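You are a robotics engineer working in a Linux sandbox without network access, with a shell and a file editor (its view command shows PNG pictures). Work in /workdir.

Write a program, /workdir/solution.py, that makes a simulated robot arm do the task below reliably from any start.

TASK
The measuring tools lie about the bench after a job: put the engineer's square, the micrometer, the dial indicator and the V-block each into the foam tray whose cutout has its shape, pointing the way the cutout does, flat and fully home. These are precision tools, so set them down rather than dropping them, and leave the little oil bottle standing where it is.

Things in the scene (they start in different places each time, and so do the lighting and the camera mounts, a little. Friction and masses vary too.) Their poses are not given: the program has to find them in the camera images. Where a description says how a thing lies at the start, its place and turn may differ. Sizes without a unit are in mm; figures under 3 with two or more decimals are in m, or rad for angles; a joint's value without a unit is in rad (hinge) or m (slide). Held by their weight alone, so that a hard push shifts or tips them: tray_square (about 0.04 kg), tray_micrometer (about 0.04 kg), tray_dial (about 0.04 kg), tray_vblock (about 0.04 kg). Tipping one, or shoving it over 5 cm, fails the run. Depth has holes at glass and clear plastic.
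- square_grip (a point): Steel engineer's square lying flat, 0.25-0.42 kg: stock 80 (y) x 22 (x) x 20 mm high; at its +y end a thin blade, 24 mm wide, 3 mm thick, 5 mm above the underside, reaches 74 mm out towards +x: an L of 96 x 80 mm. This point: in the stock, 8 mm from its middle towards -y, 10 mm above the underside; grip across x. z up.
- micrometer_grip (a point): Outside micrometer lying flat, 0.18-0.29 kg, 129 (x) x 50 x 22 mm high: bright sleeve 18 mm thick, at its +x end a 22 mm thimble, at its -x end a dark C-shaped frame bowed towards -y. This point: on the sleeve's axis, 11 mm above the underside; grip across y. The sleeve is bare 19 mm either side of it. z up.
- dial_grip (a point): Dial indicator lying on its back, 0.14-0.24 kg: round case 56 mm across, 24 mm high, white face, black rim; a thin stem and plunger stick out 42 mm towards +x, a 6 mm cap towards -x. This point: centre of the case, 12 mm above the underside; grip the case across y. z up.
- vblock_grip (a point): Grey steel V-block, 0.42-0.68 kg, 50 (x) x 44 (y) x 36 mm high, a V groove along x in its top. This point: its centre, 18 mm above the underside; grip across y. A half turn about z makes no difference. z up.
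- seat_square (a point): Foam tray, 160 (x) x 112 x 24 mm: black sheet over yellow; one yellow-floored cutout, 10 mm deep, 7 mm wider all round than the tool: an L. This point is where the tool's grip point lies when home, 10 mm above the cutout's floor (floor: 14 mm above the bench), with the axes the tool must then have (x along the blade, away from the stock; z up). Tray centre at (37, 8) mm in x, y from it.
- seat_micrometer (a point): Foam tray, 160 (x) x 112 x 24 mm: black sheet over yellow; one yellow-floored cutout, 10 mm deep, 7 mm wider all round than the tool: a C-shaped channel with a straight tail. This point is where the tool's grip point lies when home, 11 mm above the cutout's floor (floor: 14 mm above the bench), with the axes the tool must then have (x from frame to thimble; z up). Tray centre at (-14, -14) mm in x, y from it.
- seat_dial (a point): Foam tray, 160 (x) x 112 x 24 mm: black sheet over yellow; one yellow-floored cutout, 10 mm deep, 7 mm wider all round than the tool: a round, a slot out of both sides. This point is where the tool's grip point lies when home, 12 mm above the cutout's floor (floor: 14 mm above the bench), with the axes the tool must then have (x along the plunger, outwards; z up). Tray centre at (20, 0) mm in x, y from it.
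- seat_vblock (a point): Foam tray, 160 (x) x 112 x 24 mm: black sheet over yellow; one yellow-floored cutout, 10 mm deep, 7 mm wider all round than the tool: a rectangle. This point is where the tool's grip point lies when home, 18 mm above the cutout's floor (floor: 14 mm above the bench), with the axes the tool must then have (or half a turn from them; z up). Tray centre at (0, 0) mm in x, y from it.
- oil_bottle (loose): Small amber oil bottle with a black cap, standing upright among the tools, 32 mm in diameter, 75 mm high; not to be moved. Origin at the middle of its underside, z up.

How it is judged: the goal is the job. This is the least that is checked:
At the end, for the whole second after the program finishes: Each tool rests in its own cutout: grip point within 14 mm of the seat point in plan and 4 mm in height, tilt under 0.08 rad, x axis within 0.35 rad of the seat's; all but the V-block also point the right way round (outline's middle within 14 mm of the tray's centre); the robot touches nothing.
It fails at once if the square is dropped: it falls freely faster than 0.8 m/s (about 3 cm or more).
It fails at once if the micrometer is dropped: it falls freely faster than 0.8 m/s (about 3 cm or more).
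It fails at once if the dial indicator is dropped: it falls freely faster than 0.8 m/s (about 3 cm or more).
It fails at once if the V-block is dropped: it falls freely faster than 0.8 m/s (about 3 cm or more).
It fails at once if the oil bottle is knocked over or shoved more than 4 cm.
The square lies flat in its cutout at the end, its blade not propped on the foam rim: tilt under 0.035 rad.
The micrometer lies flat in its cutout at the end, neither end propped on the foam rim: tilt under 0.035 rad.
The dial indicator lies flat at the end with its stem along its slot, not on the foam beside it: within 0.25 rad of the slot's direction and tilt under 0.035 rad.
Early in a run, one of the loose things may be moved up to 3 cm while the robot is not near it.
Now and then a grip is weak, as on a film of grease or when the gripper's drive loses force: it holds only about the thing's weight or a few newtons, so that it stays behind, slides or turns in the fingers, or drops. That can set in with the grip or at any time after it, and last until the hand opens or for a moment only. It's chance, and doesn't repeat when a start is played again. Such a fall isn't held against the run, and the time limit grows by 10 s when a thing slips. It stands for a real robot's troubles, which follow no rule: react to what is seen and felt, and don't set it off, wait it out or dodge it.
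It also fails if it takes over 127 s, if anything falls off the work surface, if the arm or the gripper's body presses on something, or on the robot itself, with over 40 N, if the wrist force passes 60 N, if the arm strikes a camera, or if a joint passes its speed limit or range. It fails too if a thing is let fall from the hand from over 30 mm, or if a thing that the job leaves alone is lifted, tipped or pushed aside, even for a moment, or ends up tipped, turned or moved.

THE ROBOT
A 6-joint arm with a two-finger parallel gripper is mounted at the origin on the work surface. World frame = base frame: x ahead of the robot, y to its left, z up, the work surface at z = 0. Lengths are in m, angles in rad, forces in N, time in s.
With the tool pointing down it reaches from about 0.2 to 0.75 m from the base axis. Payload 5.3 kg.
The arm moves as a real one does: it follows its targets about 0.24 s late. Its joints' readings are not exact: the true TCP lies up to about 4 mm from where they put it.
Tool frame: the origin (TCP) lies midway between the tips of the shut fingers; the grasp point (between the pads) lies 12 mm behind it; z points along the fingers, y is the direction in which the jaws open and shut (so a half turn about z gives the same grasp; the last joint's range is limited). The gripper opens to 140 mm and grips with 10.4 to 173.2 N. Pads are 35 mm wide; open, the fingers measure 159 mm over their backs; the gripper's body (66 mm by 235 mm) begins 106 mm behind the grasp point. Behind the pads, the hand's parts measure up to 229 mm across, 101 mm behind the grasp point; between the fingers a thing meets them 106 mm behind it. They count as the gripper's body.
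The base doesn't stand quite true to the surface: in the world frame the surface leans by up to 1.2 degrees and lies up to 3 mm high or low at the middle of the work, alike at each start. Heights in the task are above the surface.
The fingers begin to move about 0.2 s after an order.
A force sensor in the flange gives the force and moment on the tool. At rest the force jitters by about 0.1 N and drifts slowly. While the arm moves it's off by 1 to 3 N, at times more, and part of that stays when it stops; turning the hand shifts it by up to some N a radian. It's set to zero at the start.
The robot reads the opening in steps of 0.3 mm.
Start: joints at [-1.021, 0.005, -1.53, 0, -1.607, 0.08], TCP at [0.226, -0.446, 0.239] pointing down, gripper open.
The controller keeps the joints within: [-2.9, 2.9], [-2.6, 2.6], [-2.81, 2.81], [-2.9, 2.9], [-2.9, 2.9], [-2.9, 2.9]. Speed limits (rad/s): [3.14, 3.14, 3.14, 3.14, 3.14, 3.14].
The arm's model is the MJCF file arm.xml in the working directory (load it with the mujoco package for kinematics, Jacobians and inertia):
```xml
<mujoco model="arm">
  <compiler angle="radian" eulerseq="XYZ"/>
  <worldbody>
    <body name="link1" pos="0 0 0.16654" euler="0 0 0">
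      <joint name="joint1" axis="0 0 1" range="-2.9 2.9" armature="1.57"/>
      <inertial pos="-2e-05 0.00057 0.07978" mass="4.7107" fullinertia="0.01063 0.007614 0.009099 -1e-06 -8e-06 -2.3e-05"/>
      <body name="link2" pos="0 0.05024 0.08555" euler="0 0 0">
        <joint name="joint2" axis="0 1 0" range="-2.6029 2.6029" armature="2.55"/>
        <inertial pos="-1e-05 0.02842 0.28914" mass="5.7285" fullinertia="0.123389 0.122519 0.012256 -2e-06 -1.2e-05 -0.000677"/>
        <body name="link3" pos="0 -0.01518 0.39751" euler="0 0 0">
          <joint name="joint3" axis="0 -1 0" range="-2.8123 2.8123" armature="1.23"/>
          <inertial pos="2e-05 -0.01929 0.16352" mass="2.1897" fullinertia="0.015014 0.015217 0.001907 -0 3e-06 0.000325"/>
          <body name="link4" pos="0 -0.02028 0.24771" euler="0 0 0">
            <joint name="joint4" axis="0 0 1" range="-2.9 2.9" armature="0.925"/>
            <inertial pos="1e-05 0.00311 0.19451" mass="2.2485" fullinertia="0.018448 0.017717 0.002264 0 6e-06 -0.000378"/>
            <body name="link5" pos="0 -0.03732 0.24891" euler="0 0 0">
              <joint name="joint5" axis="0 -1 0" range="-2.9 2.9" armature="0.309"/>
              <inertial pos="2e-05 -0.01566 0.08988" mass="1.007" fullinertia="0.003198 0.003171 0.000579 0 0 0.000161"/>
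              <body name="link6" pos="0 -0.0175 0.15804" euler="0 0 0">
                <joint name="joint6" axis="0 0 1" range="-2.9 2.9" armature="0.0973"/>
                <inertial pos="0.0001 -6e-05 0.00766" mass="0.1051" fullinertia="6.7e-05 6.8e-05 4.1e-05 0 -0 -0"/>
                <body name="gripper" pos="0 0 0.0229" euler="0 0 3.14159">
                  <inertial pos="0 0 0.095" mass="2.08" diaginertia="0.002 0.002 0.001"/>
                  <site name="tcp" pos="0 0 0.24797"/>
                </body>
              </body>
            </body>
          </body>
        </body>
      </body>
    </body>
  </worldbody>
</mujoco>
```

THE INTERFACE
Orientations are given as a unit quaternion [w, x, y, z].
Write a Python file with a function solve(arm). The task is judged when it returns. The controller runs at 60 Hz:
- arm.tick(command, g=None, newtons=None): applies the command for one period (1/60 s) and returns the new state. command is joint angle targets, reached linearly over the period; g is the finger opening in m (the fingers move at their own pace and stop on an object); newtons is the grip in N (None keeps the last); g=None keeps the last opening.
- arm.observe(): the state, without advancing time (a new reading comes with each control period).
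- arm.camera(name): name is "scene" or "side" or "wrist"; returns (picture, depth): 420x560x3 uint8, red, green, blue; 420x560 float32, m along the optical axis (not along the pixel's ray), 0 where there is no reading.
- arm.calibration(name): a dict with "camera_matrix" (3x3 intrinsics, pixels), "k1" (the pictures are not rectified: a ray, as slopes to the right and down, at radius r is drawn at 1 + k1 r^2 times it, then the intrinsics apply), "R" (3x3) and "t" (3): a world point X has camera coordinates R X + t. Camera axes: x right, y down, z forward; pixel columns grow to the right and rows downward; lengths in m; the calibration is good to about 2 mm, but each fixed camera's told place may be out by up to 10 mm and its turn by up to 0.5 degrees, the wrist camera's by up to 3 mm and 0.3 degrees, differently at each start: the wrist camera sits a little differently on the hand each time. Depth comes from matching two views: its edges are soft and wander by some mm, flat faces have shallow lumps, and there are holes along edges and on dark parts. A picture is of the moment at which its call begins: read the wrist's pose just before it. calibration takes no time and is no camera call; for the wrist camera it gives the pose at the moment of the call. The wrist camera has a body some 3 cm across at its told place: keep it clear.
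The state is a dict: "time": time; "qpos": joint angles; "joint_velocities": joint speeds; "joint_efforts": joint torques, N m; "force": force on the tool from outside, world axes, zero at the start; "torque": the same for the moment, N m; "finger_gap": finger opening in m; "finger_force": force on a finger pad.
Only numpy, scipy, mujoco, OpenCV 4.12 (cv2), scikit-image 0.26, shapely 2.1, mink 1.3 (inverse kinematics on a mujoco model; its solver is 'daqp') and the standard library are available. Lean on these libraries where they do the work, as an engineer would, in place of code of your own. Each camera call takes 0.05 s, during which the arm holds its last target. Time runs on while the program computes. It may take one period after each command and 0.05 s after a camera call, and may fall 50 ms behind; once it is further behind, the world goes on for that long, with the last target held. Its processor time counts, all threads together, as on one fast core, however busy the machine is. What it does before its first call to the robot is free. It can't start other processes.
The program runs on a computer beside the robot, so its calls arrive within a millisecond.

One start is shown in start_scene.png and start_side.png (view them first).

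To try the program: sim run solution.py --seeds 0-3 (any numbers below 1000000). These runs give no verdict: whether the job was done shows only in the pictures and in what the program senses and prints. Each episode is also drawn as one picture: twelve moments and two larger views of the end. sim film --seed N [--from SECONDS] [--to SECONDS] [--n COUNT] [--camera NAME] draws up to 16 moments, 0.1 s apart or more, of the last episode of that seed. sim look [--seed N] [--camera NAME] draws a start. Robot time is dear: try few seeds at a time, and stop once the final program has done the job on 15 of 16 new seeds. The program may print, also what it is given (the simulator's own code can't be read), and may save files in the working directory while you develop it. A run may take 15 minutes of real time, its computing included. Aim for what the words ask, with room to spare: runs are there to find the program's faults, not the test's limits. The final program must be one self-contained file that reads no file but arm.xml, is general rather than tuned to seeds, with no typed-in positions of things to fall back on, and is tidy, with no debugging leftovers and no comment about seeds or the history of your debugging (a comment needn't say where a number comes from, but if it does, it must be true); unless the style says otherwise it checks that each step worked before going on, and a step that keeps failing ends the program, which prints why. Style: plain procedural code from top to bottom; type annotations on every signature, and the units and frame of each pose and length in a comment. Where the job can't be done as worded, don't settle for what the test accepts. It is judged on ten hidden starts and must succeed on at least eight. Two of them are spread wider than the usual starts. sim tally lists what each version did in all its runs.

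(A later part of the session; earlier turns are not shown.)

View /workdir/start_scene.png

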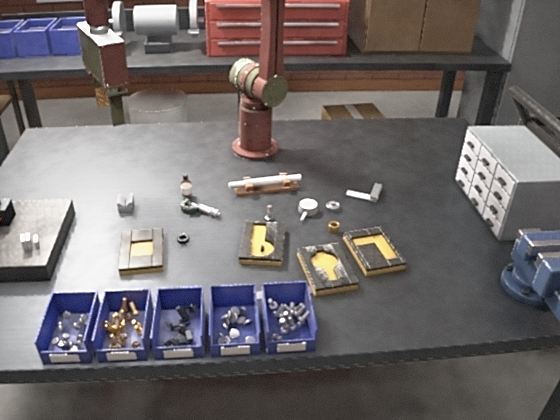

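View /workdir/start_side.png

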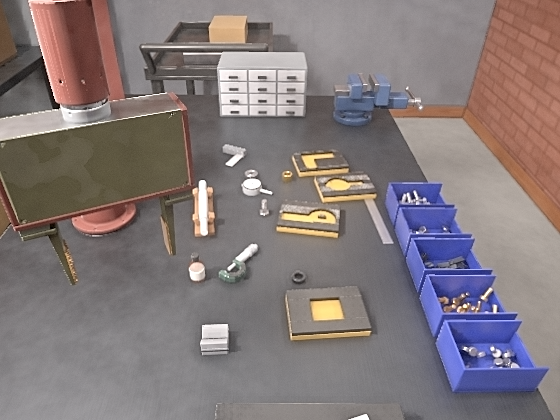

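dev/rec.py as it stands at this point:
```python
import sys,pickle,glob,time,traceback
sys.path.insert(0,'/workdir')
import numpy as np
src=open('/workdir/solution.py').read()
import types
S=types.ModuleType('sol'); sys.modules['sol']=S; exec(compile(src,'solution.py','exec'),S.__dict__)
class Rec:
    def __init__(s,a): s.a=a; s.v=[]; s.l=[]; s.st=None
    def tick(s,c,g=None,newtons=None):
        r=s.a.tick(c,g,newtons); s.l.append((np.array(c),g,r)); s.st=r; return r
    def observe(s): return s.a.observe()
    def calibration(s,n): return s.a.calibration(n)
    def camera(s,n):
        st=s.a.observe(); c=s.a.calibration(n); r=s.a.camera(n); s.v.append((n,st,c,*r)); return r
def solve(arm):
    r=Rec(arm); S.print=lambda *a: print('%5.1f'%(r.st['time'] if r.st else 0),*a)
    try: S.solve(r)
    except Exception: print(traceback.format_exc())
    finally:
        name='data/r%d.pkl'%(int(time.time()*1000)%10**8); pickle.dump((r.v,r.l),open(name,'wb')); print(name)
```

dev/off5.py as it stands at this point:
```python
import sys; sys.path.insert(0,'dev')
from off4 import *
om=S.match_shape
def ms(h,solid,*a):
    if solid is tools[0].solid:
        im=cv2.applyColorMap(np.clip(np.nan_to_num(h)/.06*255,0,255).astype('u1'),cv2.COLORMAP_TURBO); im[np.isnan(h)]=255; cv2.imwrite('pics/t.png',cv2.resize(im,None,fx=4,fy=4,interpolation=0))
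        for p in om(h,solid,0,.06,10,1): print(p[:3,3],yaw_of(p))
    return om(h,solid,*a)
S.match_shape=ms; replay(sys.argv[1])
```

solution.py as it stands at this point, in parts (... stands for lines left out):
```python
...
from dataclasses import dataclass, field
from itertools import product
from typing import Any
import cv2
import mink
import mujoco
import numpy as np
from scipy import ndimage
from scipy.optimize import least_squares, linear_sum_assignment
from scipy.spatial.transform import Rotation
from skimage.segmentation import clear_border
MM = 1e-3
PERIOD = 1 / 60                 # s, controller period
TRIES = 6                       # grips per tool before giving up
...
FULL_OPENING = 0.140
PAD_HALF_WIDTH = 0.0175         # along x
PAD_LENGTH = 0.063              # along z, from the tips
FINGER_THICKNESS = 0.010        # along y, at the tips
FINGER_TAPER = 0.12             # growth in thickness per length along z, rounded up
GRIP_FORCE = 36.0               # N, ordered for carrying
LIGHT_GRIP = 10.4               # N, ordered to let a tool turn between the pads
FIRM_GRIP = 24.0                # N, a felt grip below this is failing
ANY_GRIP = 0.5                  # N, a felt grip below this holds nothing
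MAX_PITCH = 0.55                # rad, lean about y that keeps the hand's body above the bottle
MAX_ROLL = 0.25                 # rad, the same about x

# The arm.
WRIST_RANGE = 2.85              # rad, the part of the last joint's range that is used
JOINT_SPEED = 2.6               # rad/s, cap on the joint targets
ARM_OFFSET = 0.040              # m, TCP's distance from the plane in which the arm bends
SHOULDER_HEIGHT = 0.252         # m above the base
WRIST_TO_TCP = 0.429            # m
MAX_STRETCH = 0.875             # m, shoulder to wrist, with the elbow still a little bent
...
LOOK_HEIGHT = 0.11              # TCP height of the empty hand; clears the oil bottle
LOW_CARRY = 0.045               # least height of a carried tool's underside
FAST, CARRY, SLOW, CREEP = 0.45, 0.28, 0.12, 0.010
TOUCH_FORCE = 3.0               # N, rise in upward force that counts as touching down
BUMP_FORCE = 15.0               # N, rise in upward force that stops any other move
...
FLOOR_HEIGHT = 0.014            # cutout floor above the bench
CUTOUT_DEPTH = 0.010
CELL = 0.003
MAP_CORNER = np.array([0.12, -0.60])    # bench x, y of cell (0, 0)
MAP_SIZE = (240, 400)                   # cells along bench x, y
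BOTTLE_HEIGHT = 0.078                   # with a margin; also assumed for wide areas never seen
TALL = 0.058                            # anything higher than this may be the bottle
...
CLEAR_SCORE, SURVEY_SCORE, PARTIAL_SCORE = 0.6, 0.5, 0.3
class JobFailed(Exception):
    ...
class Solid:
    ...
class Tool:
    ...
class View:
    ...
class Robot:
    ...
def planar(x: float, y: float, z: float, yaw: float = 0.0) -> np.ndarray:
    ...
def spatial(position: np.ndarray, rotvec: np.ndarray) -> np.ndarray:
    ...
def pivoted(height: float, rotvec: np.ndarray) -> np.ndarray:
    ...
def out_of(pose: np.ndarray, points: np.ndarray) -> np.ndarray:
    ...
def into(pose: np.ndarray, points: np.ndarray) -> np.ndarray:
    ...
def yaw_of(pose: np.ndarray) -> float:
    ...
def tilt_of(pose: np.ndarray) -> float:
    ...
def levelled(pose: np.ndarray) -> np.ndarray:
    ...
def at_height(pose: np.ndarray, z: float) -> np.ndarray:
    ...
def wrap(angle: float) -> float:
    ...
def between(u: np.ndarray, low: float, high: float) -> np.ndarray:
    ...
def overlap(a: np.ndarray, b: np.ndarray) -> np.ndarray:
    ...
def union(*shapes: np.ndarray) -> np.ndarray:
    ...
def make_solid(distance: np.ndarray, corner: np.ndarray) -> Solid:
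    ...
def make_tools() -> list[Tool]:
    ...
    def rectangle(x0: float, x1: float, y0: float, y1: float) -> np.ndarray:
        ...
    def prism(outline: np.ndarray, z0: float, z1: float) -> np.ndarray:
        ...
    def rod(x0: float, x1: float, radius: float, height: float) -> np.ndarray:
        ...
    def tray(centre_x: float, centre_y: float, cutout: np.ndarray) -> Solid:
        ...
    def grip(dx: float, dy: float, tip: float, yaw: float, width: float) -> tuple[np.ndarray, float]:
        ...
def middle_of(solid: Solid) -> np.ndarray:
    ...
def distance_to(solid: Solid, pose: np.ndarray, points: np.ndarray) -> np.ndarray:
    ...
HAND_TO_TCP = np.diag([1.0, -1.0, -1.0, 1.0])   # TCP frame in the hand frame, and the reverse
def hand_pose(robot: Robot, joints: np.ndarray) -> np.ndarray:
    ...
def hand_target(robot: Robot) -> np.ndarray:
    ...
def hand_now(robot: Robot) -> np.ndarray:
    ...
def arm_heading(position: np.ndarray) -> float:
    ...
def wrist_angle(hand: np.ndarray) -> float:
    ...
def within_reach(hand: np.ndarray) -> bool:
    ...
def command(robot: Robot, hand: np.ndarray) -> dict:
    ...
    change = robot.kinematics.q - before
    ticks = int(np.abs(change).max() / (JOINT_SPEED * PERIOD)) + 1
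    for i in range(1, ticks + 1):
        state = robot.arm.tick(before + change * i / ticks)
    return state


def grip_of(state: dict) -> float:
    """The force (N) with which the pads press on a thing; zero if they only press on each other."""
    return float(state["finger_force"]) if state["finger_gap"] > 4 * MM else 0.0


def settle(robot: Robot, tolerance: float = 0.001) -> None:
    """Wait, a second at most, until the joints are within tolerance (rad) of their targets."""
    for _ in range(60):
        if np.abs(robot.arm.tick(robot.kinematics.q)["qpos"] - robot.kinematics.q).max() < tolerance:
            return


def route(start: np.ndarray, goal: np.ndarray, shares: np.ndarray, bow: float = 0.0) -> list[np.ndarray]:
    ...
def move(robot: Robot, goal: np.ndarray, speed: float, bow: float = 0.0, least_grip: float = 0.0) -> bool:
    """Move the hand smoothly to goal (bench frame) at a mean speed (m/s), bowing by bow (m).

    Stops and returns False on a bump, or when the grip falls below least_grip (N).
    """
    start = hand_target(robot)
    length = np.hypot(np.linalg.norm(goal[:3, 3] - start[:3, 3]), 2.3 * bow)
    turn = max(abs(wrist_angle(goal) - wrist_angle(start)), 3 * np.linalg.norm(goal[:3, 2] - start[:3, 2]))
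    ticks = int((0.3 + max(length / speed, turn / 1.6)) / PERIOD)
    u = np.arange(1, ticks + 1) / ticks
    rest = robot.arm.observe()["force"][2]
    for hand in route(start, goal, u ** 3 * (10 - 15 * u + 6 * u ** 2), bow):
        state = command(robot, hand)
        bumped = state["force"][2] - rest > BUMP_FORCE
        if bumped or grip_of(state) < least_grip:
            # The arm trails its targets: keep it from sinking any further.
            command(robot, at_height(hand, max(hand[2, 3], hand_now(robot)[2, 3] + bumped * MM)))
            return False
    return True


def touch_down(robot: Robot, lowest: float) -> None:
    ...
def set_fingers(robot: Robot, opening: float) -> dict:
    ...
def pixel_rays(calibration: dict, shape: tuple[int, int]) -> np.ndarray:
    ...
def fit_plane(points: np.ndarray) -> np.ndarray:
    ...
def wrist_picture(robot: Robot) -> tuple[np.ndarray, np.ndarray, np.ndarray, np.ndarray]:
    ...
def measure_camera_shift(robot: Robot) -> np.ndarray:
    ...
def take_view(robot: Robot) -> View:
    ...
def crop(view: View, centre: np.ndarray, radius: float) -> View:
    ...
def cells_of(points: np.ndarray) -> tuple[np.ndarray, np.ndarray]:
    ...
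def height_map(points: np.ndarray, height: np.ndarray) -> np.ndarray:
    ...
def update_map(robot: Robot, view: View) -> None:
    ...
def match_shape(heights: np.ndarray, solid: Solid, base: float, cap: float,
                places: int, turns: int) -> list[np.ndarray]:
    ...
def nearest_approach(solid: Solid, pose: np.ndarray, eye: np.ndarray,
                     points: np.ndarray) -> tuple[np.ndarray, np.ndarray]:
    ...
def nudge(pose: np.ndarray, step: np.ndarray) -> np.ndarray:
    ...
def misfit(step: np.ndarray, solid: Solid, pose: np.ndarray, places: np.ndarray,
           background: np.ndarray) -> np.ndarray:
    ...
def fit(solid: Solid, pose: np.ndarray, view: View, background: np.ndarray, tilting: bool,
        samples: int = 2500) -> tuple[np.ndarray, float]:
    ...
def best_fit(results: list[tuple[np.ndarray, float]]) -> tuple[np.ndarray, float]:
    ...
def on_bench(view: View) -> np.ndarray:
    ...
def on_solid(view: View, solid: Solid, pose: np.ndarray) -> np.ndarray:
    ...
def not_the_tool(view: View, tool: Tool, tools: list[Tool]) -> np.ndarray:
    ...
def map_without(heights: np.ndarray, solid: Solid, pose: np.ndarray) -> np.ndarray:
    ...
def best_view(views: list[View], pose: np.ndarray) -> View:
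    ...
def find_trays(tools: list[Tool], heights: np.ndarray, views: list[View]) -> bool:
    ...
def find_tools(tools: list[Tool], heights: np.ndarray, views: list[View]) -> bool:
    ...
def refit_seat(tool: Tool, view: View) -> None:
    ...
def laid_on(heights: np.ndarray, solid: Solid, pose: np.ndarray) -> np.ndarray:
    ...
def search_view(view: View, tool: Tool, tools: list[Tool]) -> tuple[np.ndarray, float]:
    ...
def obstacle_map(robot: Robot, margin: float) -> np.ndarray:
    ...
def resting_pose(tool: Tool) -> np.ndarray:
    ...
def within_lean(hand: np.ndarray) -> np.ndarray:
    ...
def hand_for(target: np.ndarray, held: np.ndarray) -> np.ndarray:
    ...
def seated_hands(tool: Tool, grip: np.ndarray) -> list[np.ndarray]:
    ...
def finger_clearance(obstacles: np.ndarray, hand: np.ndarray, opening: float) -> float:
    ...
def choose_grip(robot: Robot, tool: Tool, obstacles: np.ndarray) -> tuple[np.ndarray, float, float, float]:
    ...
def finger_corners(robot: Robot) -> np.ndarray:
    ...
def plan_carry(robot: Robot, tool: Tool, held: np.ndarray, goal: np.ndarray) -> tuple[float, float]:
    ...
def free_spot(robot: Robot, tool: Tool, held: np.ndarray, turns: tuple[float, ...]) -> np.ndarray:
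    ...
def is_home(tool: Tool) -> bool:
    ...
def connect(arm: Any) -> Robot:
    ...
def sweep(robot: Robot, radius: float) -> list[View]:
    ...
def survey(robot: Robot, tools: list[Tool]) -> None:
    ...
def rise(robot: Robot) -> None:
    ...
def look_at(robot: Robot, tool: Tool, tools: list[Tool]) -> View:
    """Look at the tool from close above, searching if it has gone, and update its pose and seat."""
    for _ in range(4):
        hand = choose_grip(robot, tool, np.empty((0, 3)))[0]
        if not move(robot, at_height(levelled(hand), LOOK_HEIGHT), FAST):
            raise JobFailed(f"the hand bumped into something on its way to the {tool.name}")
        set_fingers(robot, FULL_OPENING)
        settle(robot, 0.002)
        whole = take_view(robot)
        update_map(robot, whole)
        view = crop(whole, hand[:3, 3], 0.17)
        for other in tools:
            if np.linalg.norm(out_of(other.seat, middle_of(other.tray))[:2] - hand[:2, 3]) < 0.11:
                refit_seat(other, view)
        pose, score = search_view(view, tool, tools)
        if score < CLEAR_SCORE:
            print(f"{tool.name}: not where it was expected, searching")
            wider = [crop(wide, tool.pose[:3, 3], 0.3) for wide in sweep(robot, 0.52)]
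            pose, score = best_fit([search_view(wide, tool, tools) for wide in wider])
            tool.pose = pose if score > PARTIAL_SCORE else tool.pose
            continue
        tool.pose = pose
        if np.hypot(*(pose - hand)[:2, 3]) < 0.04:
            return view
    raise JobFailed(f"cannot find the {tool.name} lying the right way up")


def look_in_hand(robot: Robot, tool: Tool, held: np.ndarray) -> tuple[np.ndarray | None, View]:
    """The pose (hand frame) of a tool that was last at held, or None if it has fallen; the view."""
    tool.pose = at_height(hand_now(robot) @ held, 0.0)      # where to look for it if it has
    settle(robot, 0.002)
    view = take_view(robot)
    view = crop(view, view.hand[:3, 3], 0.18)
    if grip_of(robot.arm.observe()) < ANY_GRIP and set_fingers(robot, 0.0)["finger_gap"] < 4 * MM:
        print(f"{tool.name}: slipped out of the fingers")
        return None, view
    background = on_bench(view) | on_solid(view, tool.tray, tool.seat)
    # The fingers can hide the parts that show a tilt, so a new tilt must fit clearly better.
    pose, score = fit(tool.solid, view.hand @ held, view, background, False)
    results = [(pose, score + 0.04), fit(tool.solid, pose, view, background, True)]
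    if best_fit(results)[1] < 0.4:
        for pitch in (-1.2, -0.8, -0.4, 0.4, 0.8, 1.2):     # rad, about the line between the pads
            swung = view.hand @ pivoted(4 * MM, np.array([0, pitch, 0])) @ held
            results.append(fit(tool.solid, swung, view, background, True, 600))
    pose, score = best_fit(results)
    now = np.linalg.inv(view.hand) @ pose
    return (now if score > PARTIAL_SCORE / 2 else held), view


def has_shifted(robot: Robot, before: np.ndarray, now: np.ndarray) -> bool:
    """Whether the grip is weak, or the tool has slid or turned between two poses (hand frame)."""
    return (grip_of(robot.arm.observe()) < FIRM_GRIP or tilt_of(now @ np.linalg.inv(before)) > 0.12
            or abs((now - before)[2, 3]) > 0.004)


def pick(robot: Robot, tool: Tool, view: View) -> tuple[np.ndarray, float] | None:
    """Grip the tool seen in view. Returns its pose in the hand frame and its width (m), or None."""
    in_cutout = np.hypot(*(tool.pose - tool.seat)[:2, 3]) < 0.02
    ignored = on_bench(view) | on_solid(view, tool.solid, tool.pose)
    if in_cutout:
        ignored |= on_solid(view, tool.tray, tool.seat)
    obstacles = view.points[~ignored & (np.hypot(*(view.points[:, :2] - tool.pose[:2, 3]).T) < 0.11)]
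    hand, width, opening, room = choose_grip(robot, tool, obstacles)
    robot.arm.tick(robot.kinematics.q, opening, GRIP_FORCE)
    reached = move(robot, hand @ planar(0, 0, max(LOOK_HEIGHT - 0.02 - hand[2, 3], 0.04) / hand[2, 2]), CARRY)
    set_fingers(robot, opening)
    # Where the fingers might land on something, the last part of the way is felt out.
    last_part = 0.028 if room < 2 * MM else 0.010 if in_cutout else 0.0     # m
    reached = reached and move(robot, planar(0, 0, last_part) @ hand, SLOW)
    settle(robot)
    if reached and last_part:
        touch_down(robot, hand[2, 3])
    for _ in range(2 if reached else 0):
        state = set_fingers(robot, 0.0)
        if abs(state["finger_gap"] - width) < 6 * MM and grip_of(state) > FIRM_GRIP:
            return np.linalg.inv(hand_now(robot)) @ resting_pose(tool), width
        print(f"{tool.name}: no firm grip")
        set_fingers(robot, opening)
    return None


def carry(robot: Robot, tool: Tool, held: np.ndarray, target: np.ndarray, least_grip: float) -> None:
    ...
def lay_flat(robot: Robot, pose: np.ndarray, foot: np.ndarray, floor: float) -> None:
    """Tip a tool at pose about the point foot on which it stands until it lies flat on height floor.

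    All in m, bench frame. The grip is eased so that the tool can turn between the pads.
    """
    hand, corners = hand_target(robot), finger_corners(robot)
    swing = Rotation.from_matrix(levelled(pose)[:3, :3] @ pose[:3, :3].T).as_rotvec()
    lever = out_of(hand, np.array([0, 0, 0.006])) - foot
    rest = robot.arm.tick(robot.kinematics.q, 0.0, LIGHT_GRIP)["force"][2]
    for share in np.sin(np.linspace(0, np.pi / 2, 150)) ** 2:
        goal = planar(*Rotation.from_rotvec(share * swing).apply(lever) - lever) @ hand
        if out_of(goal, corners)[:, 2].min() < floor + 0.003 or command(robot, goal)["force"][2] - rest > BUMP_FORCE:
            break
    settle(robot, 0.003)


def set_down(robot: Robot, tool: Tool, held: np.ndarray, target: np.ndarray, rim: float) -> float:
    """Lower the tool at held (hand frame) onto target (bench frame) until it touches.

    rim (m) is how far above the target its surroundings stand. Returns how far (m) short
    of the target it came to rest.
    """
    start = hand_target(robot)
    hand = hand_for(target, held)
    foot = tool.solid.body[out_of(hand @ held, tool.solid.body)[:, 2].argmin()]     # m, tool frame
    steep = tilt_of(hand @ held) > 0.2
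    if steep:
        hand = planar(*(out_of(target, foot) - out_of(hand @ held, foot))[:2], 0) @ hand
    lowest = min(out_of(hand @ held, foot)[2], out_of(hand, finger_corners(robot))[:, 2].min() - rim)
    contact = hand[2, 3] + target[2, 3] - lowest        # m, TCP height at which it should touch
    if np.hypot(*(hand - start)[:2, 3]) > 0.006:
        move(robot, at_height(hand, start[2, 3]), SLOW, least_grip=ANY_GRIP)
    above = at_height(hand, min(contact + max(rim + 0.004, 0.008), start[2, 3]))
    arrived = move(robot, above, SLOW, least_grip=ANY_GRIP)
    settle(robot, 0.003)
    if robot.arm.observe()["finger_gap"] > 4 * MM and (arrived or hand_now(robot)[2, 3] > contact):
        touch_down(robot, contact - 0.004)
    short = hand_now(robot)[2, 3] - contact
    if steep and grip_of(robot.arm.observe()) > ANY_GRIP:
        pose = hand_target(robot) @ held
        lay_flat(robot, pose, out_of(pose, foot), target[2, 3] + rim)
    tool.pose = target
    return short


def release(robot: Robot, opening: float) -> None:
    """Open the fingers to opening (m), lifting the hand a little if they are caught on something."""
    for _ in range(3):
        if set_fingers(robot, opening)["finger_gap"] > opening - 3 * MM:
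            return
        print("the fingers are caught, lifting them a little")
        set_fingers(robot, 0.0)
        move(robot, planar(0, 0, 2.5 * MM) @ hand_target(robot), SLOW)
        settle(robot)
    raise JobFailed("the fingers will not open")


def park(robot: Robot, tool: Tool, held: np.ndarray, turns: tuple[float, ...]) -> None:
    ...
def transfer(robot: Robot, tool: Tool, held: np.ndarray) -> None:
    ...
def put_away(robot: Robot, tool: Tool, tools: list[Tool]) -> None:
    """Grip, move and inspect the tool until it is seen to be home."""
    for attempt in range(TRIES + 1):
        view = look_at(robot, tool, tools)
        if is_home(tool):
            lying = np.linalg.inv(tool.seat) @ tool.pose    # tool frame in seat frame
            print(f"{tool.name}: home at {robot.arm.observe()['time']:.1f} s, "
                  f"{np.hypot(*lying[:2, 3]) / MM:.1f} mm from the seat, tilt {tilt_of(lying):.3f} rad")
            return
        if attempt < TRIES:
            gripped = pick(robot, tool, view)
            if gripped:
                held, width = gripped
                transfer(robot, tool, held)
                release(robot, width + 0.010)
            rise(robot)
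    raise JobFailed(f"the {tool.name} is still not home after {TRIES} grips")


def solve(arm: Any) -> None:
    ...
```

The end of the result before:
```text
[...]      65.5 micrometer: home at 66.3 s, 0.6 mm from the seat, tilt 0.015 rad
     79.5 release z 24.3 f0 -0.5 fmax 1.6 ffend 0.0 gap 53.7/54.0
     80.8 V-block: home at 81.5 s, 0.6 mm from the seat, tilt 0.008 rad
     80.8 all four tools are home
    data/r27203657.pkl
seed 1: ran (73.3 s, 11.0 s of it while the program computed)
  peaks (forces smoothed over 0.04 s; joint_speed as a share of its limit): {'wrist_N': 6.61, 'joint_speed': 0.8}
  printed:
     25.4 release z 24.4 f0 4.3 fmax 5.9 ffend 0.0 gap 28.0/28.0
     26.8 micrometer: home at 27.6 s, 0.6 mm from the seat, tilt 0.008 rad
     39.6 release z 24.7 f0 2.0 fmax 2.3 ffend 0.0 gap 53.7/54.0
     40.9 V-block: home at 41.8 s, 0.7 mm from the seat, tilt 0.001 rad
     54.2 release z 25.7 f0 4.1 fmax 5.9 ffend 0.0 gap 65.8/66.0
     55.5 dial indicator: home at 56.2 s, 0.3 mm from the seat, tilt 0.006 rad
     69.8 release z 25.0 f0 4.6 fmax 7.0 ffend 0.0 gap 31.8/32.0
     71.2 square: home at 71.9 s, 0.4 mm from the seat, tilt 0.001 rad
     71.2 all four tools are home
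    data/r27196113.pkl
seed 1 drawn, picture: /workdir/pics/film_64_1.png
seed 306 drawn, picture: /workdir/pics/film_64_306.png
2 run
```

```bash
cd /workdir; awk 'length>120{print FILENAME": "FNR}' solution.py; sim run solution.py --seeds 400-407 > /tmp/f1; grep -v "fit scores\|drawn\|printed" /tmp/f1
```

```text
seed 400: ran (73.05 s, 11.32 s of it while the program computed)
  peaks (forces smoothed over 0.04 s; joint_speed as a share of its limit): {'wrist_N': 6.63, 'joint_speed': 0.74}
    square: home at 27.4 s, 0.9 mm from the seat, tilt 0.002 rad
    dial indicator: home at 41.5 s, 0.5 mm from the seat, tilt 0.009 rad
    V-block: home at 57.2 s, 0.7 mm from the seat, tilt 0.003 rad
    micrometer: home at 71.8 s, 0.5 mm from the seat, tilt 0.012 rad
    all four tools are home
seed 401: ran (80.29 s, 12.19 s of it while the program computed)
  peaks (forces smoothed over 0.04 s; joint_speed as a share of its limit): {'wrist_N': 57.76, 'joint_speed': 0.74}
    dial indicator: home at 28.2 s, 0.7 mm from the seat, tilt 0.010 rad
    V-block: home at 42.3 s, 0.4 mm from the seat, tilt 0.003 rad
    square: home at 57.1 s, 1.0 mm from the seat, tilt 0.003 rad
    micrometer: the grip gave way before the tool left the bench
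    micrometer: home at 79.0 s, 0.5 mm from the seat, tilt 0.009 rad
    all four tools are home
seed 402: ran (72.58 s, 11.02 s of it while the program computed)
  peaks (forces smoothed over 0.04 s; joint_speed as a share of its limit): {'wrist_N': 7.02, 'joint_speed': 0.51}
    dial indicator: home at 27.6 s, 0.2 mm from the seat, tilt 0.005 rad
    V-block: home at 41.4 s, 0.7 mm from the seat, tilt 0.003 rad
    micrometer: home at 57.1 s, 0.9 mm from the seat, tilt 0.016 rad
    square: home at 71.3 s, 0.7 mm from the seat, tilt 0.007 rad
    all four tools are home
seed 403: ran (74.85 s, 11.28 s of it while the program computed)
  peaks (forces smoothed over 0.04 s; joint_speed as a share of its limit): {'wrist_N': 6.18, 'joint_speed': 0.67}
    dial indicator: home at 28.9 s, 0.3 mm from the seat, tilt 0.006 rad
    micrometer: home at 44.0 s, 0.5 mm from the seat, tilt 0.016 rad
    V-block: home at 60.2 s, 0.3 mm from the seat, tilt 0.008 rad
    square: home at 73.5 s, 0.1 mm from the seat, tilt 0.007 rad
    all four tools are home
seed 404: ran (72.72 s, 11.22 s of it while the program computed)
  peaks (forces smoothed over 0.04 s; joint_speed as a share of its limit): {'wrist_N': 7.73, 'joint_speed': 0.79}
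    dial indicator: home at 27.8 s, 1.3 mm from the seat, tilt 0.003 rad
    micrometer: home at 41.8 s, 0.4 mm from the seat, tilt 0.017 rad
    V-block: home at 56.5 s, 0.5 mm from the seat, tilt 0.005 rad
    square: home at 71.4 s, 0.3 mm from the seat, tilt 0.008 rad
    all four tools are home
seed 405: ran (76.81 s, 12.03 s of it while the program computed)
  peaks (forces smoothed over 0.04 s; joint_speed as a share of its limit): {'wrist_N': 7.73, 'joint_speed': 0.72}
    V-block: the grip gave way before the tool left the bench
    V-block: home at 32.9 s, 0.4 mm from the seat, tilt 0.006 rad
    dial indicator: home at 47.8 s, 0.4 mm from the seat, tilt 0.012 rad
    square: home at 61.0 s, 0.5 mm from the seat, tilt 0.007 rad
    micrometer: home at 75.5 s, 0.9 mm from the seat, tilt 0.008 rad
    all four tools are home
seed 406: ran (84.37 s, 12.72 s of it while the program computed)
  peaks (forces smoothed over 0.04 s; joint_speed as a share of its limit): {'wrist_N': 6.17, 'joint_speed': 0.67}
    V-block: home at 28.2 s, 0.7 mm from the seat, tilt 0.007 rad
    dial indicator: the grip gave way before the tool left the bench
    dial indicator: home at 47.1 s, 0.4 mm from the seat, tilt 0.008 rad
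    micrometer: home at 63.2 s, 0.7 mm from the seat, tilt 0.010 rad
    square: the grip gave way before the tool left the bench
    square: home at 83.1 s, 0.5 mm from the seat, tilt 0.002 rad
    all four tools are home
seed 407: ran (78.23 s, 11.98 s of it while the program computed)
  peaks (forces smoothed over 0.04 s; joint_speed as a share of its limit): {'wrist_N': 6.68, 'joint_speed': 0.79}
    micrometer: home at 29.2 s, 0.6 mm from the seat, tilt 0.018 rad
    V-block: home at 44.6 s, 1.5 mm from the seat, tilt 0.002 rad
    dial indicator: home at 61.5 s, 0.5 mm from the seat, tilt 0.004 rad
    square: home at 76.9 s, 0.3 mm from the seat, tilt 0.005 rad
    all four tools are home
8 run
```

```bash
cd /workdir; (sed 's/s.v.append((n,st,c,\*r)); //' dev/rec.py; cat <<'E'
def tr(robot,tool,held):
    a=robot.arm; q=robot.kinematics.q; g0=a.observe()['finger_gap']
    for N in (36,15):
      for d in (5,3,2,1.5,1,.6,.3,0):
        for i in range(30): s=a.tick(q,g0-d*1e-3,N)
        S.print(tool.name,N,d,'gap %.2f ff %.1f fz %.1f'%(s['finger_gap']*1e3,s['finger_force'],s['force'][2]))
    raise S.JobFailed('done')
S.transfer=tr
E
) > dev/gp.py; sim run dev/gp.py --seeds 1
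```

```text
seed 1: ran (27.42 s, 4.62 s of it while the program computed)
  peaks (forces smoothed over 0.04 s; joint_speed as a share of its limit): {'wrist_N': 15.04, 'joint_speed': 0.32}
  printed:
      9.3 tray fit scores: [0.83 0.78 0.83 0.83]
      9.3 tool fit scores: [0.9  0.74 0.96 1.03]
     18.6 micrometer 36 5 gap 15.90 ff 16.3 fz 10.9
     19.1 micrometer 36 3 gap 15.58 ff 36.3 fz 12.9
     19.6 micrometer 36 2 gap 15.58 ff 36.3 fz 13.1
     20.1 micrometer 36 1.5 gap 15.58 ff 35.5 fz 13.1
     20.6 micrometer 36 1 gap 15.90 ff 24.6 fz 12.4
     21.1 micrometer 36 0.6 gap 15.90 ff 16.9 fz 12.2
     21.6 micrometer 36 0.3 gap 16.22 ff 11.9 fz 11.5
     22.1 micrometer 36 0 gap 16.22 ff 7.6 fz 10.7
     22.6 micrometer 15 5 gap 15.90 ff 16.1 fz 12.2
     23.1 micrometer 15 3 gap 16.22 ff 9.9 fz 8.0
     23.6 micrometer 15 2 gap 16.22 ff 9.6 fz 7.8
     24.1 micrometer 15 1.5 gap 16.22 ff 9.4 fz 7.6
     24.6 micrometer 15 1 gap 16.22 ff 9.3 fz 7.2
     25.1 micrometer 15 0.6 gap 16.22 ff 9.3 fz 7.2
     25.6 micrometer 15 0.3 gap 16.22 ff 12.8 fz 7.5
     26.1 micrometer 15 0 gap 16.54 ff 8.2 fz 7.2
     26.1 stopped: done
    data/r27455988.pkl
seed 1 drawn, picture: /workdir/pics/film_73_1.png
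1 run
```

```bash
cd /workdir; python - <<'E'
exec(open('dev/ed.py').read())
s=s.replace("11.4","11.2")
section("def grip_of(","def settle(",'''def felt_grip(robot: Robot) -> float:
    """The force (N) with which a pad presses on what it holds."""
    return float(robot.arm.observe()["finger_force"])


''')
rep("if bumped or grip_of(state) < least_grip:","if bumped or state[\"finger_force\"] < least_grip:")
rep("""    settle(robot, 0.002)
    view = take_view(robot)
    view = crop(view, view.hand[:3, 3], 0.18)
    if grip_of(robot.arm.observe()) < ANY_GRIP and set_fingers(robot, 0.0)["finger_gap"] < 4 * MM:
""","""    settle(robot, 0.002)
    grip = felt_grip(robot)
    view = take_view(robot)
    view = crop(view, view.hand[:3, 3], 0.18)
    if max(grip, felt_grip(robot)) < ANY_GRIP:
""")
rep("""        state = set_fingers(robot, 0.0)
        if abs(state["finger_gap"] - width) < 6 * MM and grip_of(state) > FIRM_GRIP:
            return""","""        gap = set_fingers(robot, width - 2 * SQUEEZE)["finger_gap"]
        if abs(gap - width) < 6 * MM and felt_grip(robot) > FIRM_GRIP:
            robot.arm.tick(robot.kinematics.q, gap - SQUEEZE)
            return""")
rep("robot.arm.tick(robot.kinematics.q, 0.0, LIGHT_GRIP)","robot.arm.tick(robot.kinematics.q, None, LIGHT_GRIP)")
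rep("""if robot.arm.observe()["finger_gap"] > 4 * MM and (arrived""","if felt_grip(robot) > ANY_GRIP and (arrived")
section("def release(","def park(",'''def release(robot: Robot, width: float) -> None:
    """Let go of a tool of width (m), lifting the hand a little if the fingers are caught on something."""
    for _ in range(3):
        if set_fingers(robot, width + 10 * MM)["finger_gap"] > width + 7 * MM:
            return
        print("the fingers are caught, lifting them a little")
        set_fingers(robot, width - SQUEEZE)
        move(robot, planar(0, 0, 2.5 * MM) @ hand_target(robot), SLOW)
        settle(robot)
    raise JobFailed("the fingers will not open")


''')
rep("release(robot, width + 0.010)","release(robot, width)")
s=s.replace("grip_of(robot.arm.observe())","felt_grip(robot)")
rep("MAX_PITCH = 0.55 ","""# Ordering the fingers only this far inside a tool gives full force, yet keeps them from closing
# over the top of a round part that slips.
SQUEEZE = 0.0022
MAX_PITCH = 0.55 """)
assert 'grip_of' not in s
save()
E
awk 'length>120{print FILENAME": "FNR}' solution.py; sim run solution.py --seeds 500-507 > /tmp/f1; grep -v "fit scores\|drawn\|printed" /tmp/f1
```

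```text
seed 500: ran (73.07 s, 10.8 s of it while the program computed)
  peaks (forces smoothed over 0.04 s; joint_speed as a share of its limit): {'wrist_N': 6.04, 'joint_speed': 0.65}
    dial indicator: home at 26.9 s, 1.0 mm from the seat, tilt 0.008 rad
    micrometer: home at 42.1 s, 0.3 mm from the seat, tilt 0.013 rad
    V-block: home at 56.4 s, 1.0 mm from the seat, tilt 0.006 rad
    square: home at 71.8 s, 0.4 mm from the seat, tilt 0.002 rad
    all four tools are home
seed 501: ran (80.5 s, 12.12 s of it while the program computed)
  peaks (forces smoothed over 0.04 s; joint_speed as a share of its limit): {'wrist_N': 6.99, 'joint_speed': 0.78}
    micrometer: home at 27.5 s, 0.4 mm from the seat, tilt 0.008 rad
    dial indicator: home at 44.1 s, 0.6 mm from the seat, tilt 0.007 rad
    V-block: home at 57.7 s, 0.5 mm from the seat, tilt 0.004 rad
    square: slipped out of the fingers
    square: home at 79.2 s, 0.6 mm from the seat, tilt 0.003 rad
    all four tools are home
seed 502: ran (80.63 s, 11.84 s of it while the program computed)
  peaks (forces smoothed over 0.04 s; joint_speed as a share of its limit): {'wrist_N': 6.7, 'joint_speed': 0.51}
    dial indicator: home at 29.0 s, 0.2 mm from the seat, tilt 0.006 rad
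    micrometer: home at 43.4 s, 0.2 mm from the seat, tilt 0.017 rad
    V-block: home at 57.5 s, 1.2 mm from the seat, tilt 0.005 rad
    square: slipped out of the fingers
    square: home at 79.3 s, 1.4 mm from the seat, tilt 0.004 rad
    all four tools are home
seed 503: ran (71.51 s, 11.41 s of it while the program computed)
  peaks (forces smoothed over 0.04 s; joint_speed as a share of its limit): {'wrist_N': 5.65, 'joint_speed': 0.74}
    dial indicator: home at 27.8 s, 0.2 mm from the seat, tilt 0.009 rad
    square: home at 41.8 s, 0.8 mm from the seat, tilt 0.001 rad
    V-block: home at 55.7 s, 0.8 mm from the seat, tilt 0.001 rad
    micrometer: home at 70.2 s, 0.3 mm from the seat, tilt 0.014 rad
    all four tools are home
seed 504: ran (81.41 s, 12.62 s of it while the program computed)
  peaks (forces smoothed over 0.04 s; joint_speed as a share of its limit): {'wrist_N': 6.17, 'joint_speed': 0.77}
    dial indicator: home at 28.5 s, 0.7 mm from the seat, tilt 0.008 rad
    V-block: slipped out of the fingers
    V-block: home at 49.6 s, 0.6 mm from the seat, tilt 0.003 rad
    micrometer: home at 65.0 s, 0.4 mm from the seat, tilt 0.015 rad
    square: home at 80.1 s, 1.0 mm from the seat, tilt 0.007 rad
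    all four tools are home
seed 505: ran (81.83 s, 12.2 s of it while the program computed)
  peaks (forces smoothed over 0.04 s; joint_speed as a share of its limit): {'wrist_N': 7.99, 'joint_speed': 0.73}
    square: home at 29.7 s, 1.3 mm from the seat, tilt 0.008 rad
    dial indicator: the grip gave way before the tool left the bench
    dial indicator: home at 51.2 s, 0.7 mm from the seat, tilt 0.005 rad
    V-block: home at 65.3 s, 0.9 mm from the seat, tilt 0.009 rad
    micrometer: home at 80.5 s, 0.6 mm from the seat, tilt 0.010 rad
    all four tools are home
seed 506: ran (80.21 s, 12.88 s of it while the program computed)
  peaks (forces smoothed over 0.04 s; joint_speed as a share of its limit): {'wrist_N': 5.97, 'joint_speed': 0.78}
    square: home at 28.7 s, 0.2 mm from the seat, tilt 0.010 rad
    V-block: home at 43.3 s, 0.4 mm from the seat, tilt 0.006 rad
    micrometer: home at 58.8 s, 0.2 mm from the seat, tilt 0.011 rad
    dial indicator: home at 78.9 s, 0.6 mm from the seat, tilt 0.002 rad
    all four tools are home
seed 507: ran (93.16 s, 13.49 s of it while the program computed)
  peaks (forces smoothed over 0.04 s; joint_speed as a share of its limit): {'wrist_N': 7.67, 'joint_speed': 0.78}
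    square: home at 29.4 s, 0.5 mm from the seat, tilt 0.003 rad
    V-block: home at 45.4 s, 0.4 mm from the seat, tilt 0.001 rad
    dial indicator: cannot be seated with this grip, setting it down
    dial indicator: slipped out of the fingers
    dial indicator: home at 77.6 s, 0.7 mm from the seat, tilt 0.005 rad
    micrometer: home at 91.9 s, 0.6 mm from the seat, tilt 0.017 rad
    all four tools are home
8 run
```

```bash
cd /workdir; sim run solution.py --seeds 508-515 > /tmp/f2; grep -v "fit scores\|drawn\|printed" /tmp/f2; sim tally | tail -2; sim film --seed 506 --from 64 --to 79 --n 16 --camera wrist
```

```text
seed 508: ran (74.34 s, 11.57 s of it while the program computed)
  peaks (forces smoothed over 0.04 s; joint_speed as a share of its limit): {'wrist_N': 7.43, 'joint_speed': 0.6}
    dial indicator: home at 29.2 s, 0.5 mm from the seat, tilt 0.004 rad
    square: home at 45.6 s, 0.4 mm from the seat, tilt 0.004 rad
    V-block: home at 58.9 s, 0.8 mm from the seat, tilt 0.002 rad
    micrometer: home at 73.0 s, 0.3 mm from the seat, tilt 0.021 rad
    all four tools are home
seed 509: ran (79.21 s, 12.18 s of it while the program computed)
  peaks (forces smoothed over 0.04 s; joint_speed as a share of its limit): {'wrist_N': 15.77, 'joint_speed': 0.77}
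    square: the grip gave way before the tool left the bench
    square: home at 34.6 s, 0.8 mm from the seat, tilt 0.003 rad
    dial indicator: home at 48.9 s, 0.5 mm from the seat, tilt 0.007 rad
    V-block: home at 62.5 s, 1.0 mm from the seat, tilt 0.009 rad
    micrometer: home at 77.9 s, 1.8 mm from the seat, tilt 0.018 rad
    all four tools are home
seed 510: ran (82.78 s, 12.86 s of it while the program computed)
  peaks (forces smoothed over 0.04 s; joint_speed as a share of its limit): {'wrist_N': 21.97, 'joint_speed': 0.76}
    square: home at 28.4 s, 0.6 mm from the seat, tilt 0.011 rad
    micrometer: the grip gave way before the tool left the bench
    micrometer: home at 48.3 s, 0.2 mm from the seat, tilt 0.015 rad
    V-block: the grip gave way before the tool left the bench
    V-block: home at 67.1 s, 0.5 mm from the seat, tilt 0.009 rad
    dial indicator: home at 81.5 s, 0.9 mm from the seat, tilt 0.006 rad
    all four tools are home
seed 511: ran (72.46 s, 12.03 s of it while the program computed)
  peaks (forces smoothed over 0.04 s; joint_speed as a share of its limit): {'wrist_N': 7.37, 'joint_speed': 0.73}
    dial indicator: home at 28.7 s, 0.3 mm from the seat, tilt 0.005 rad
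    square: home at 43.7 s, 1.3 mm from the seat, tilt 0.006 rad
    micrometer: home at 58.1 s, 0.2 mm from the seat, tilt 0.014 rad
    V-block: home at 71.2 s, 1.0 mm from the seat, tilt 0.008 rad
    all four tools are home
seed 512: ran (78.2 s, 12.07 s of it while the program computed)
  peaks (forces smoothed over 0.04 s; joint_speed as a share of its limit): {'wrist_N': 7.59, 'joint_speed': 0.75}
    square: slipped out of the fingers
    square: home at 33.9 s, 1.0 mm from the seat, tilt 0.001 rad
    dial indicator: home at 48.6 s, 1.1 mm from the seat, tilt 0.007 rad
    V-block: home at 62.4 s, 0.2 mm from the seat, tilt 0.003 rad
    micrometer: home at 76.9 s, 1.2 mm from the seat, tilt 0.009 rad
    all four tools are home
seed 513: ran (86.05 s, 13.47 s of it while the program computed)
  peaks (forces smoothed over 0.04 s; joint_speed as a share of its limit): {'wrist_N': 7.25, 'joint_speed': 0.76}
    dial indicator: cannot be seated with this grip, setting it down
    dial indicator: home at 40.4 s, 1.2 mm from the seat, tilt 0.006 rad
    square: home at 55.1 s, 0.3 mm from the seat, tilt 0.003 rad
    micrometer: home at 70.0 s, 0.7 mm from the seat, tilt 0.015 rad
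    V-block: home at 84.8 s, 0.9 mm from the seat, tilt 0.004 rad
    all four tools are home
seed 514: ran (76.53 s, 12.22 s of it while the program computed)
  peaks (forces smoothed over 0.04 s; joint_speed as a share of its limit): {'wrist_N': 5.67, 'joint_speed': 0.74}
    dial indicator: home at 27.7 s, 1.0 mm from the seat, tilt 0.008 rad
    V-block: home at 41.6 s, 1.0 mm from the seat, tilt 0.009 rad
    square: touched down 5 mm too high, lining up again
    square: home at 60.7 s, 0.3 mm from the seat, tilt 0.001 rad
    micrometer: home at 75.2 s, 0.3 mm from the seat, tilt 0.009 rad
    all four tools are home
seed 515: ran (74.05 s, 11.5 s of it while the program computed)
  peaks (forces smoothed over 0.04 s; joint_speed as a share of its limit): {'wrist_N': 7.33, 'joint_speed': 0.77}
    V-block: home at 26.7 s, 0.7 mm from the seat, tilt 0.006 rad
    dial indicator: home at 41.3 s, 0.7 mm from the seat, tilt 0.008 rad
    square: home at 57.3 s, 0.3 mm from the seat, tilt 0.008 rad
    micrometer: home at 72.8 s, 0.1 mm from the seat, tilt 0.007 rad
    all four tools are home
8 run
version 19, dev/gp.py: 1 runs, on seeds 1; peak wrist force 15 N, highest fall 0 mm, largest shift of a thing to be left alone 0 mm
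version 20, solution.py as it stands: 16 runs, on seeds 500-515; peak wrist force 22 N, highest fall 1 mm, largest shift of a thing to be left alone 0 mm
picture: /workdir/pics/part_4_506.png
```

```bash
cd /workdir; python - <<'E'
import cv2,numpy as np,glob,ast
r=[cv2.imread(glob.glob(f'pics/film_*_{s}.png')[0])[675:,600:][60:420,150:520] for s in range(500,516)]
cv2.imwrite('pics/t.png',cv2.resize(np.vstack([np.hstack(r[i:i+4]) for i in range(0,16,4)]),None,fx=1.25,fy=1.25))
src=open('solution.py').read(); t=ast.parse(src)
for n in ast.walk(t):
    if isinstance(n,ast.FunctionDef):
        if n.returns is None or any(a.annotation is None for a in n.args.args): print('unannotated',n.name)
        if src.count(n.name)<2: print('unused',n.name)
for n in t.body:
    if isinstance(n,ast.Assign):
        for x in ast.walk(n.targets[0]):
            if isinstance(x,ast.Name) and src.count(x.id)<2: print('unused',x.id)
E
grep -n -i "seed\|DBG\|open(" solution.py
```

View /workdir/pics/t.png

View /workdir/pics/part_4_506.png

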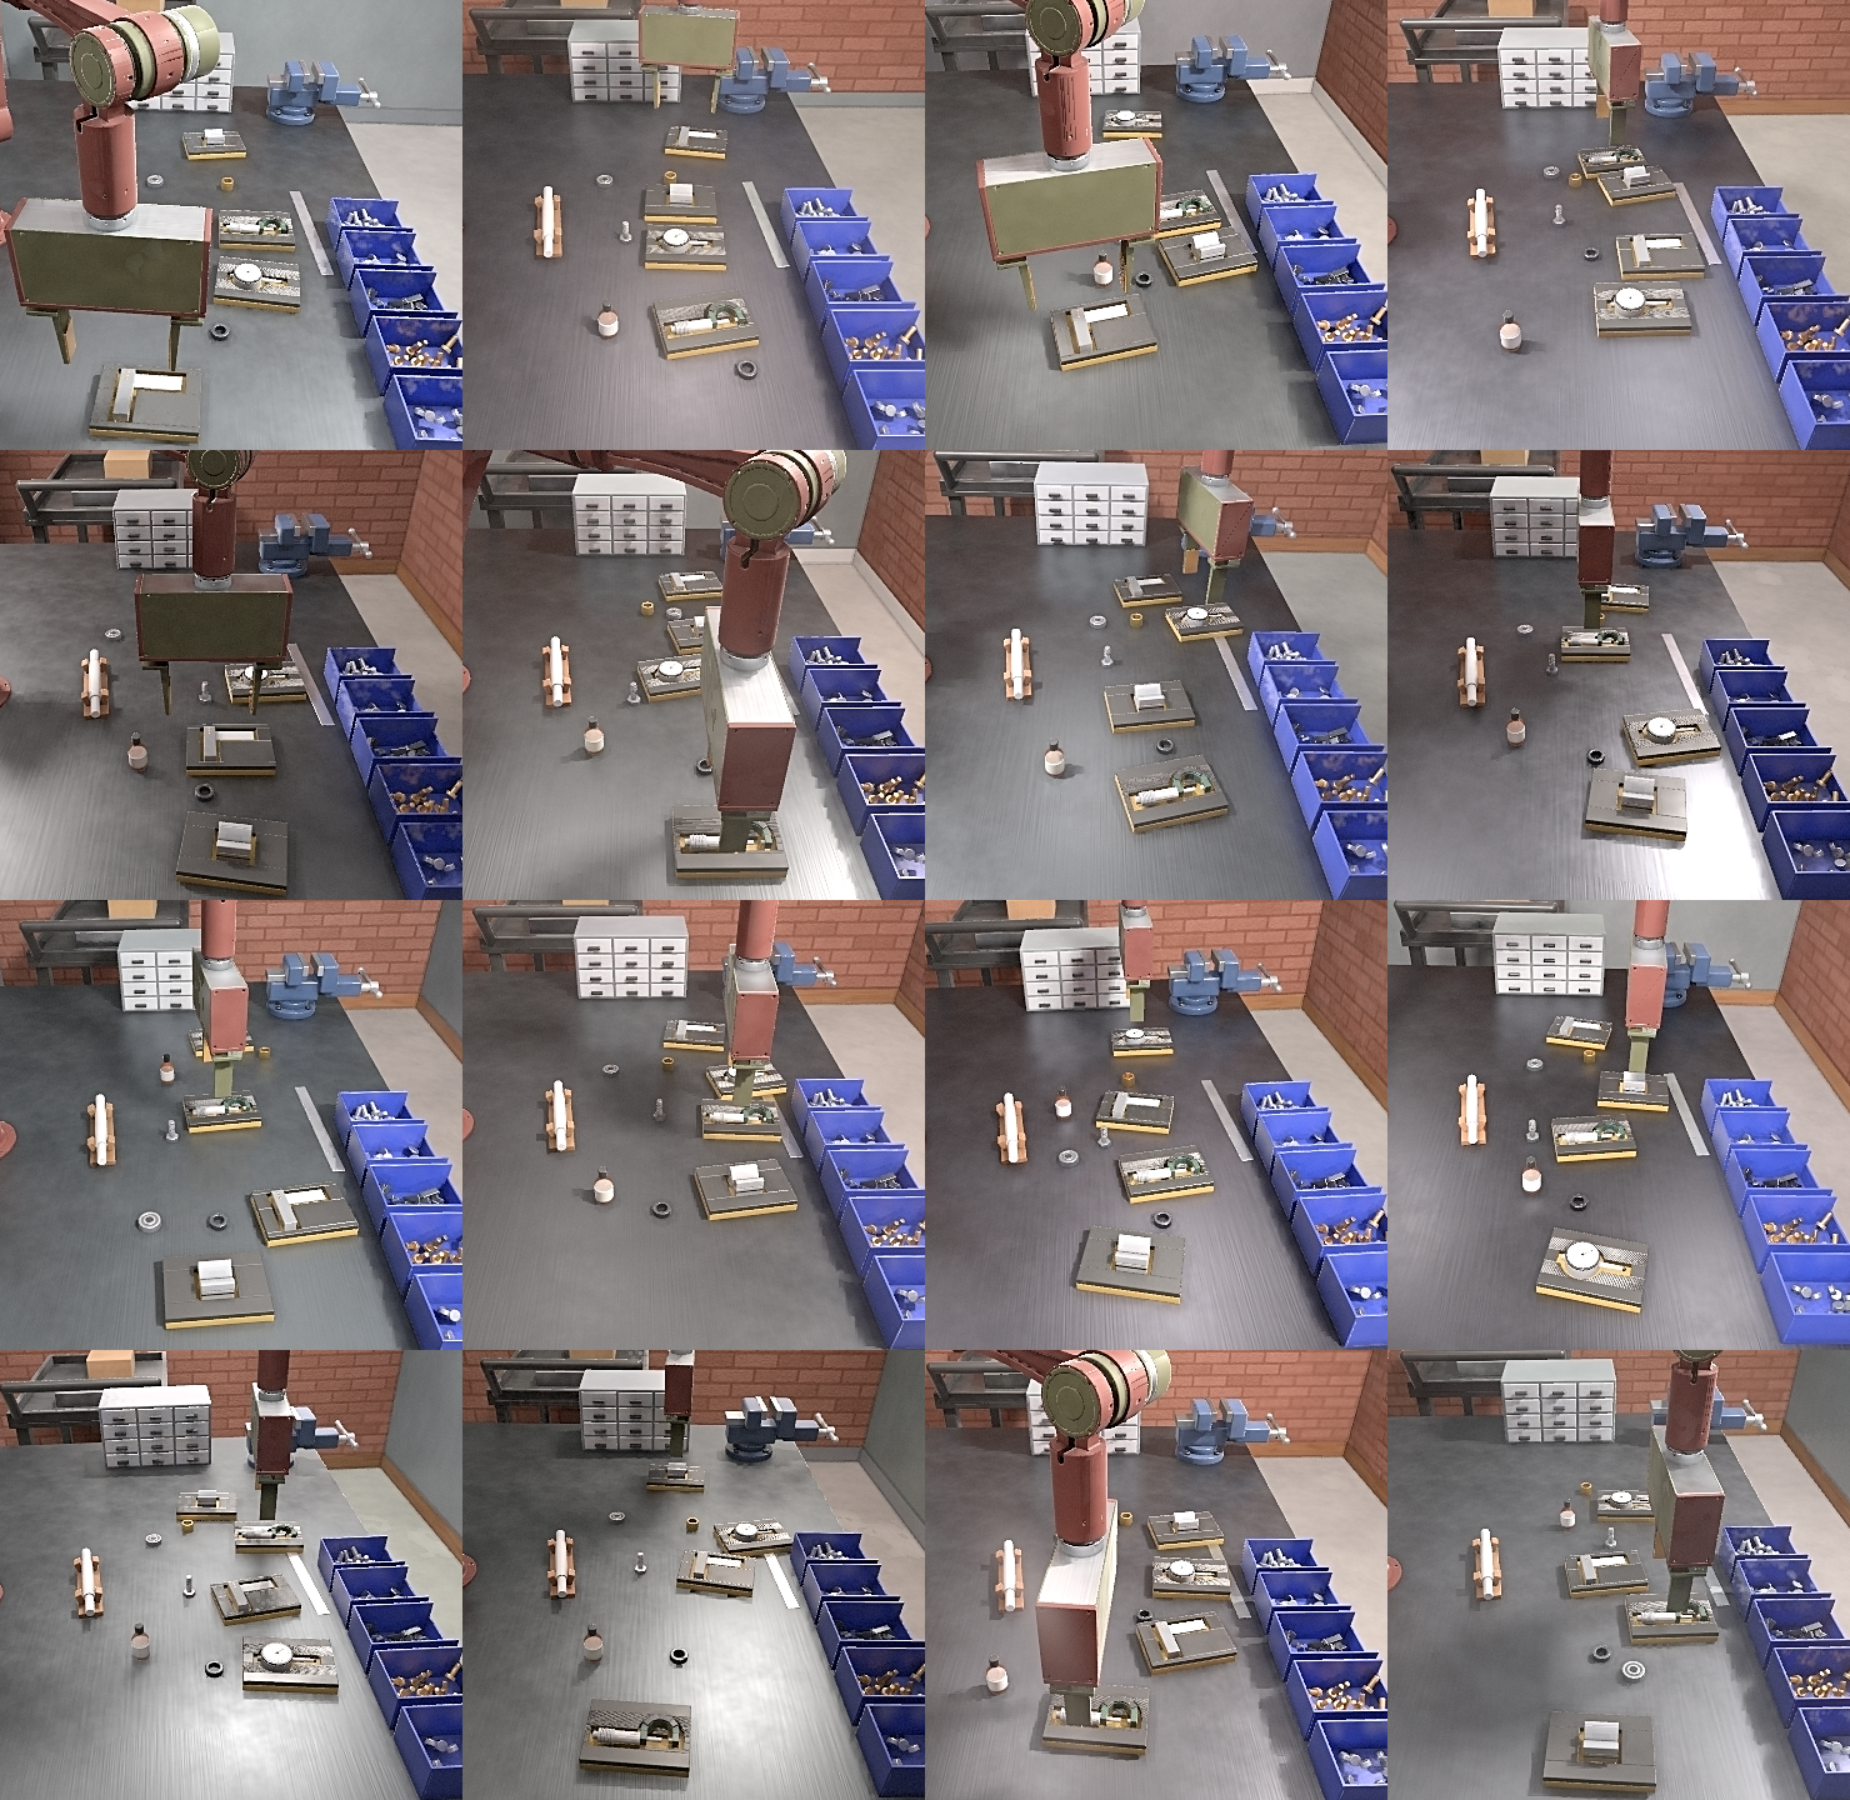

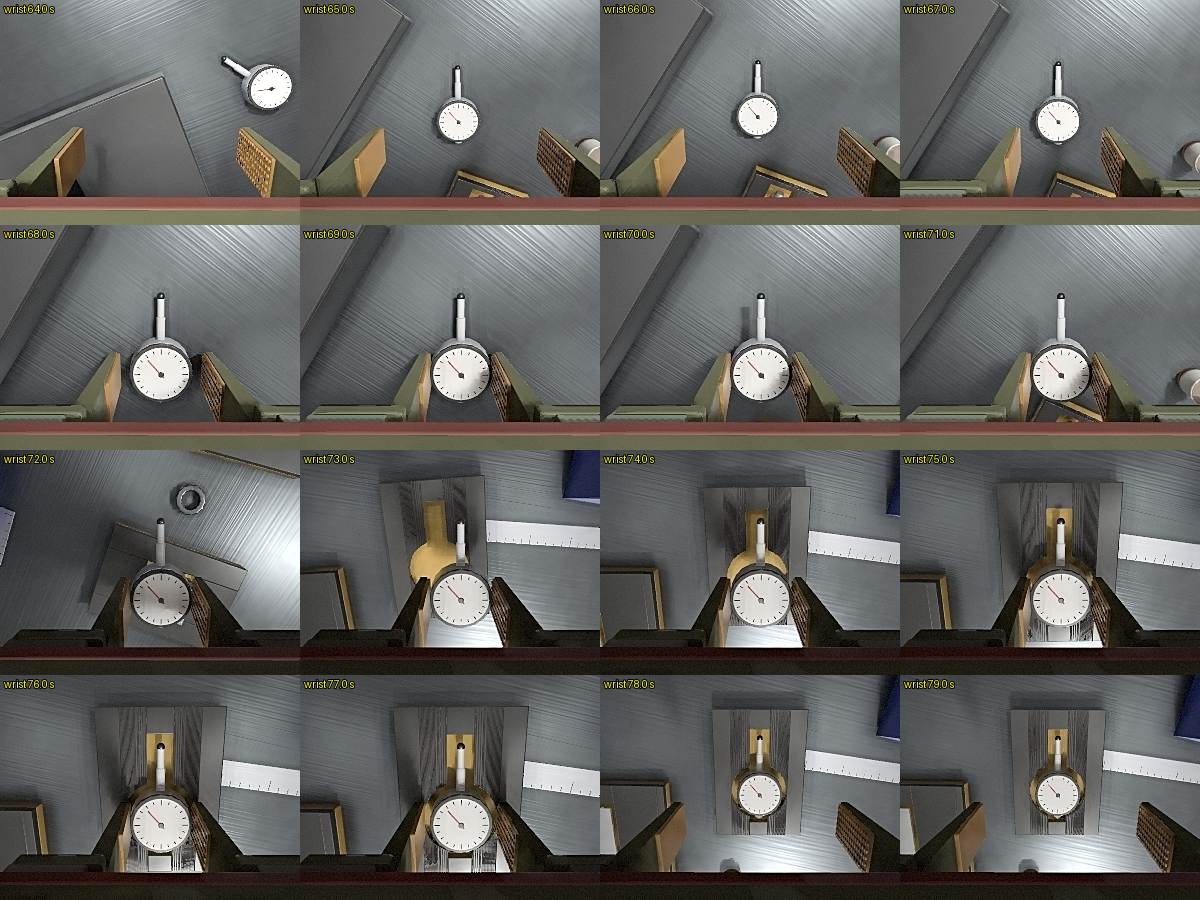

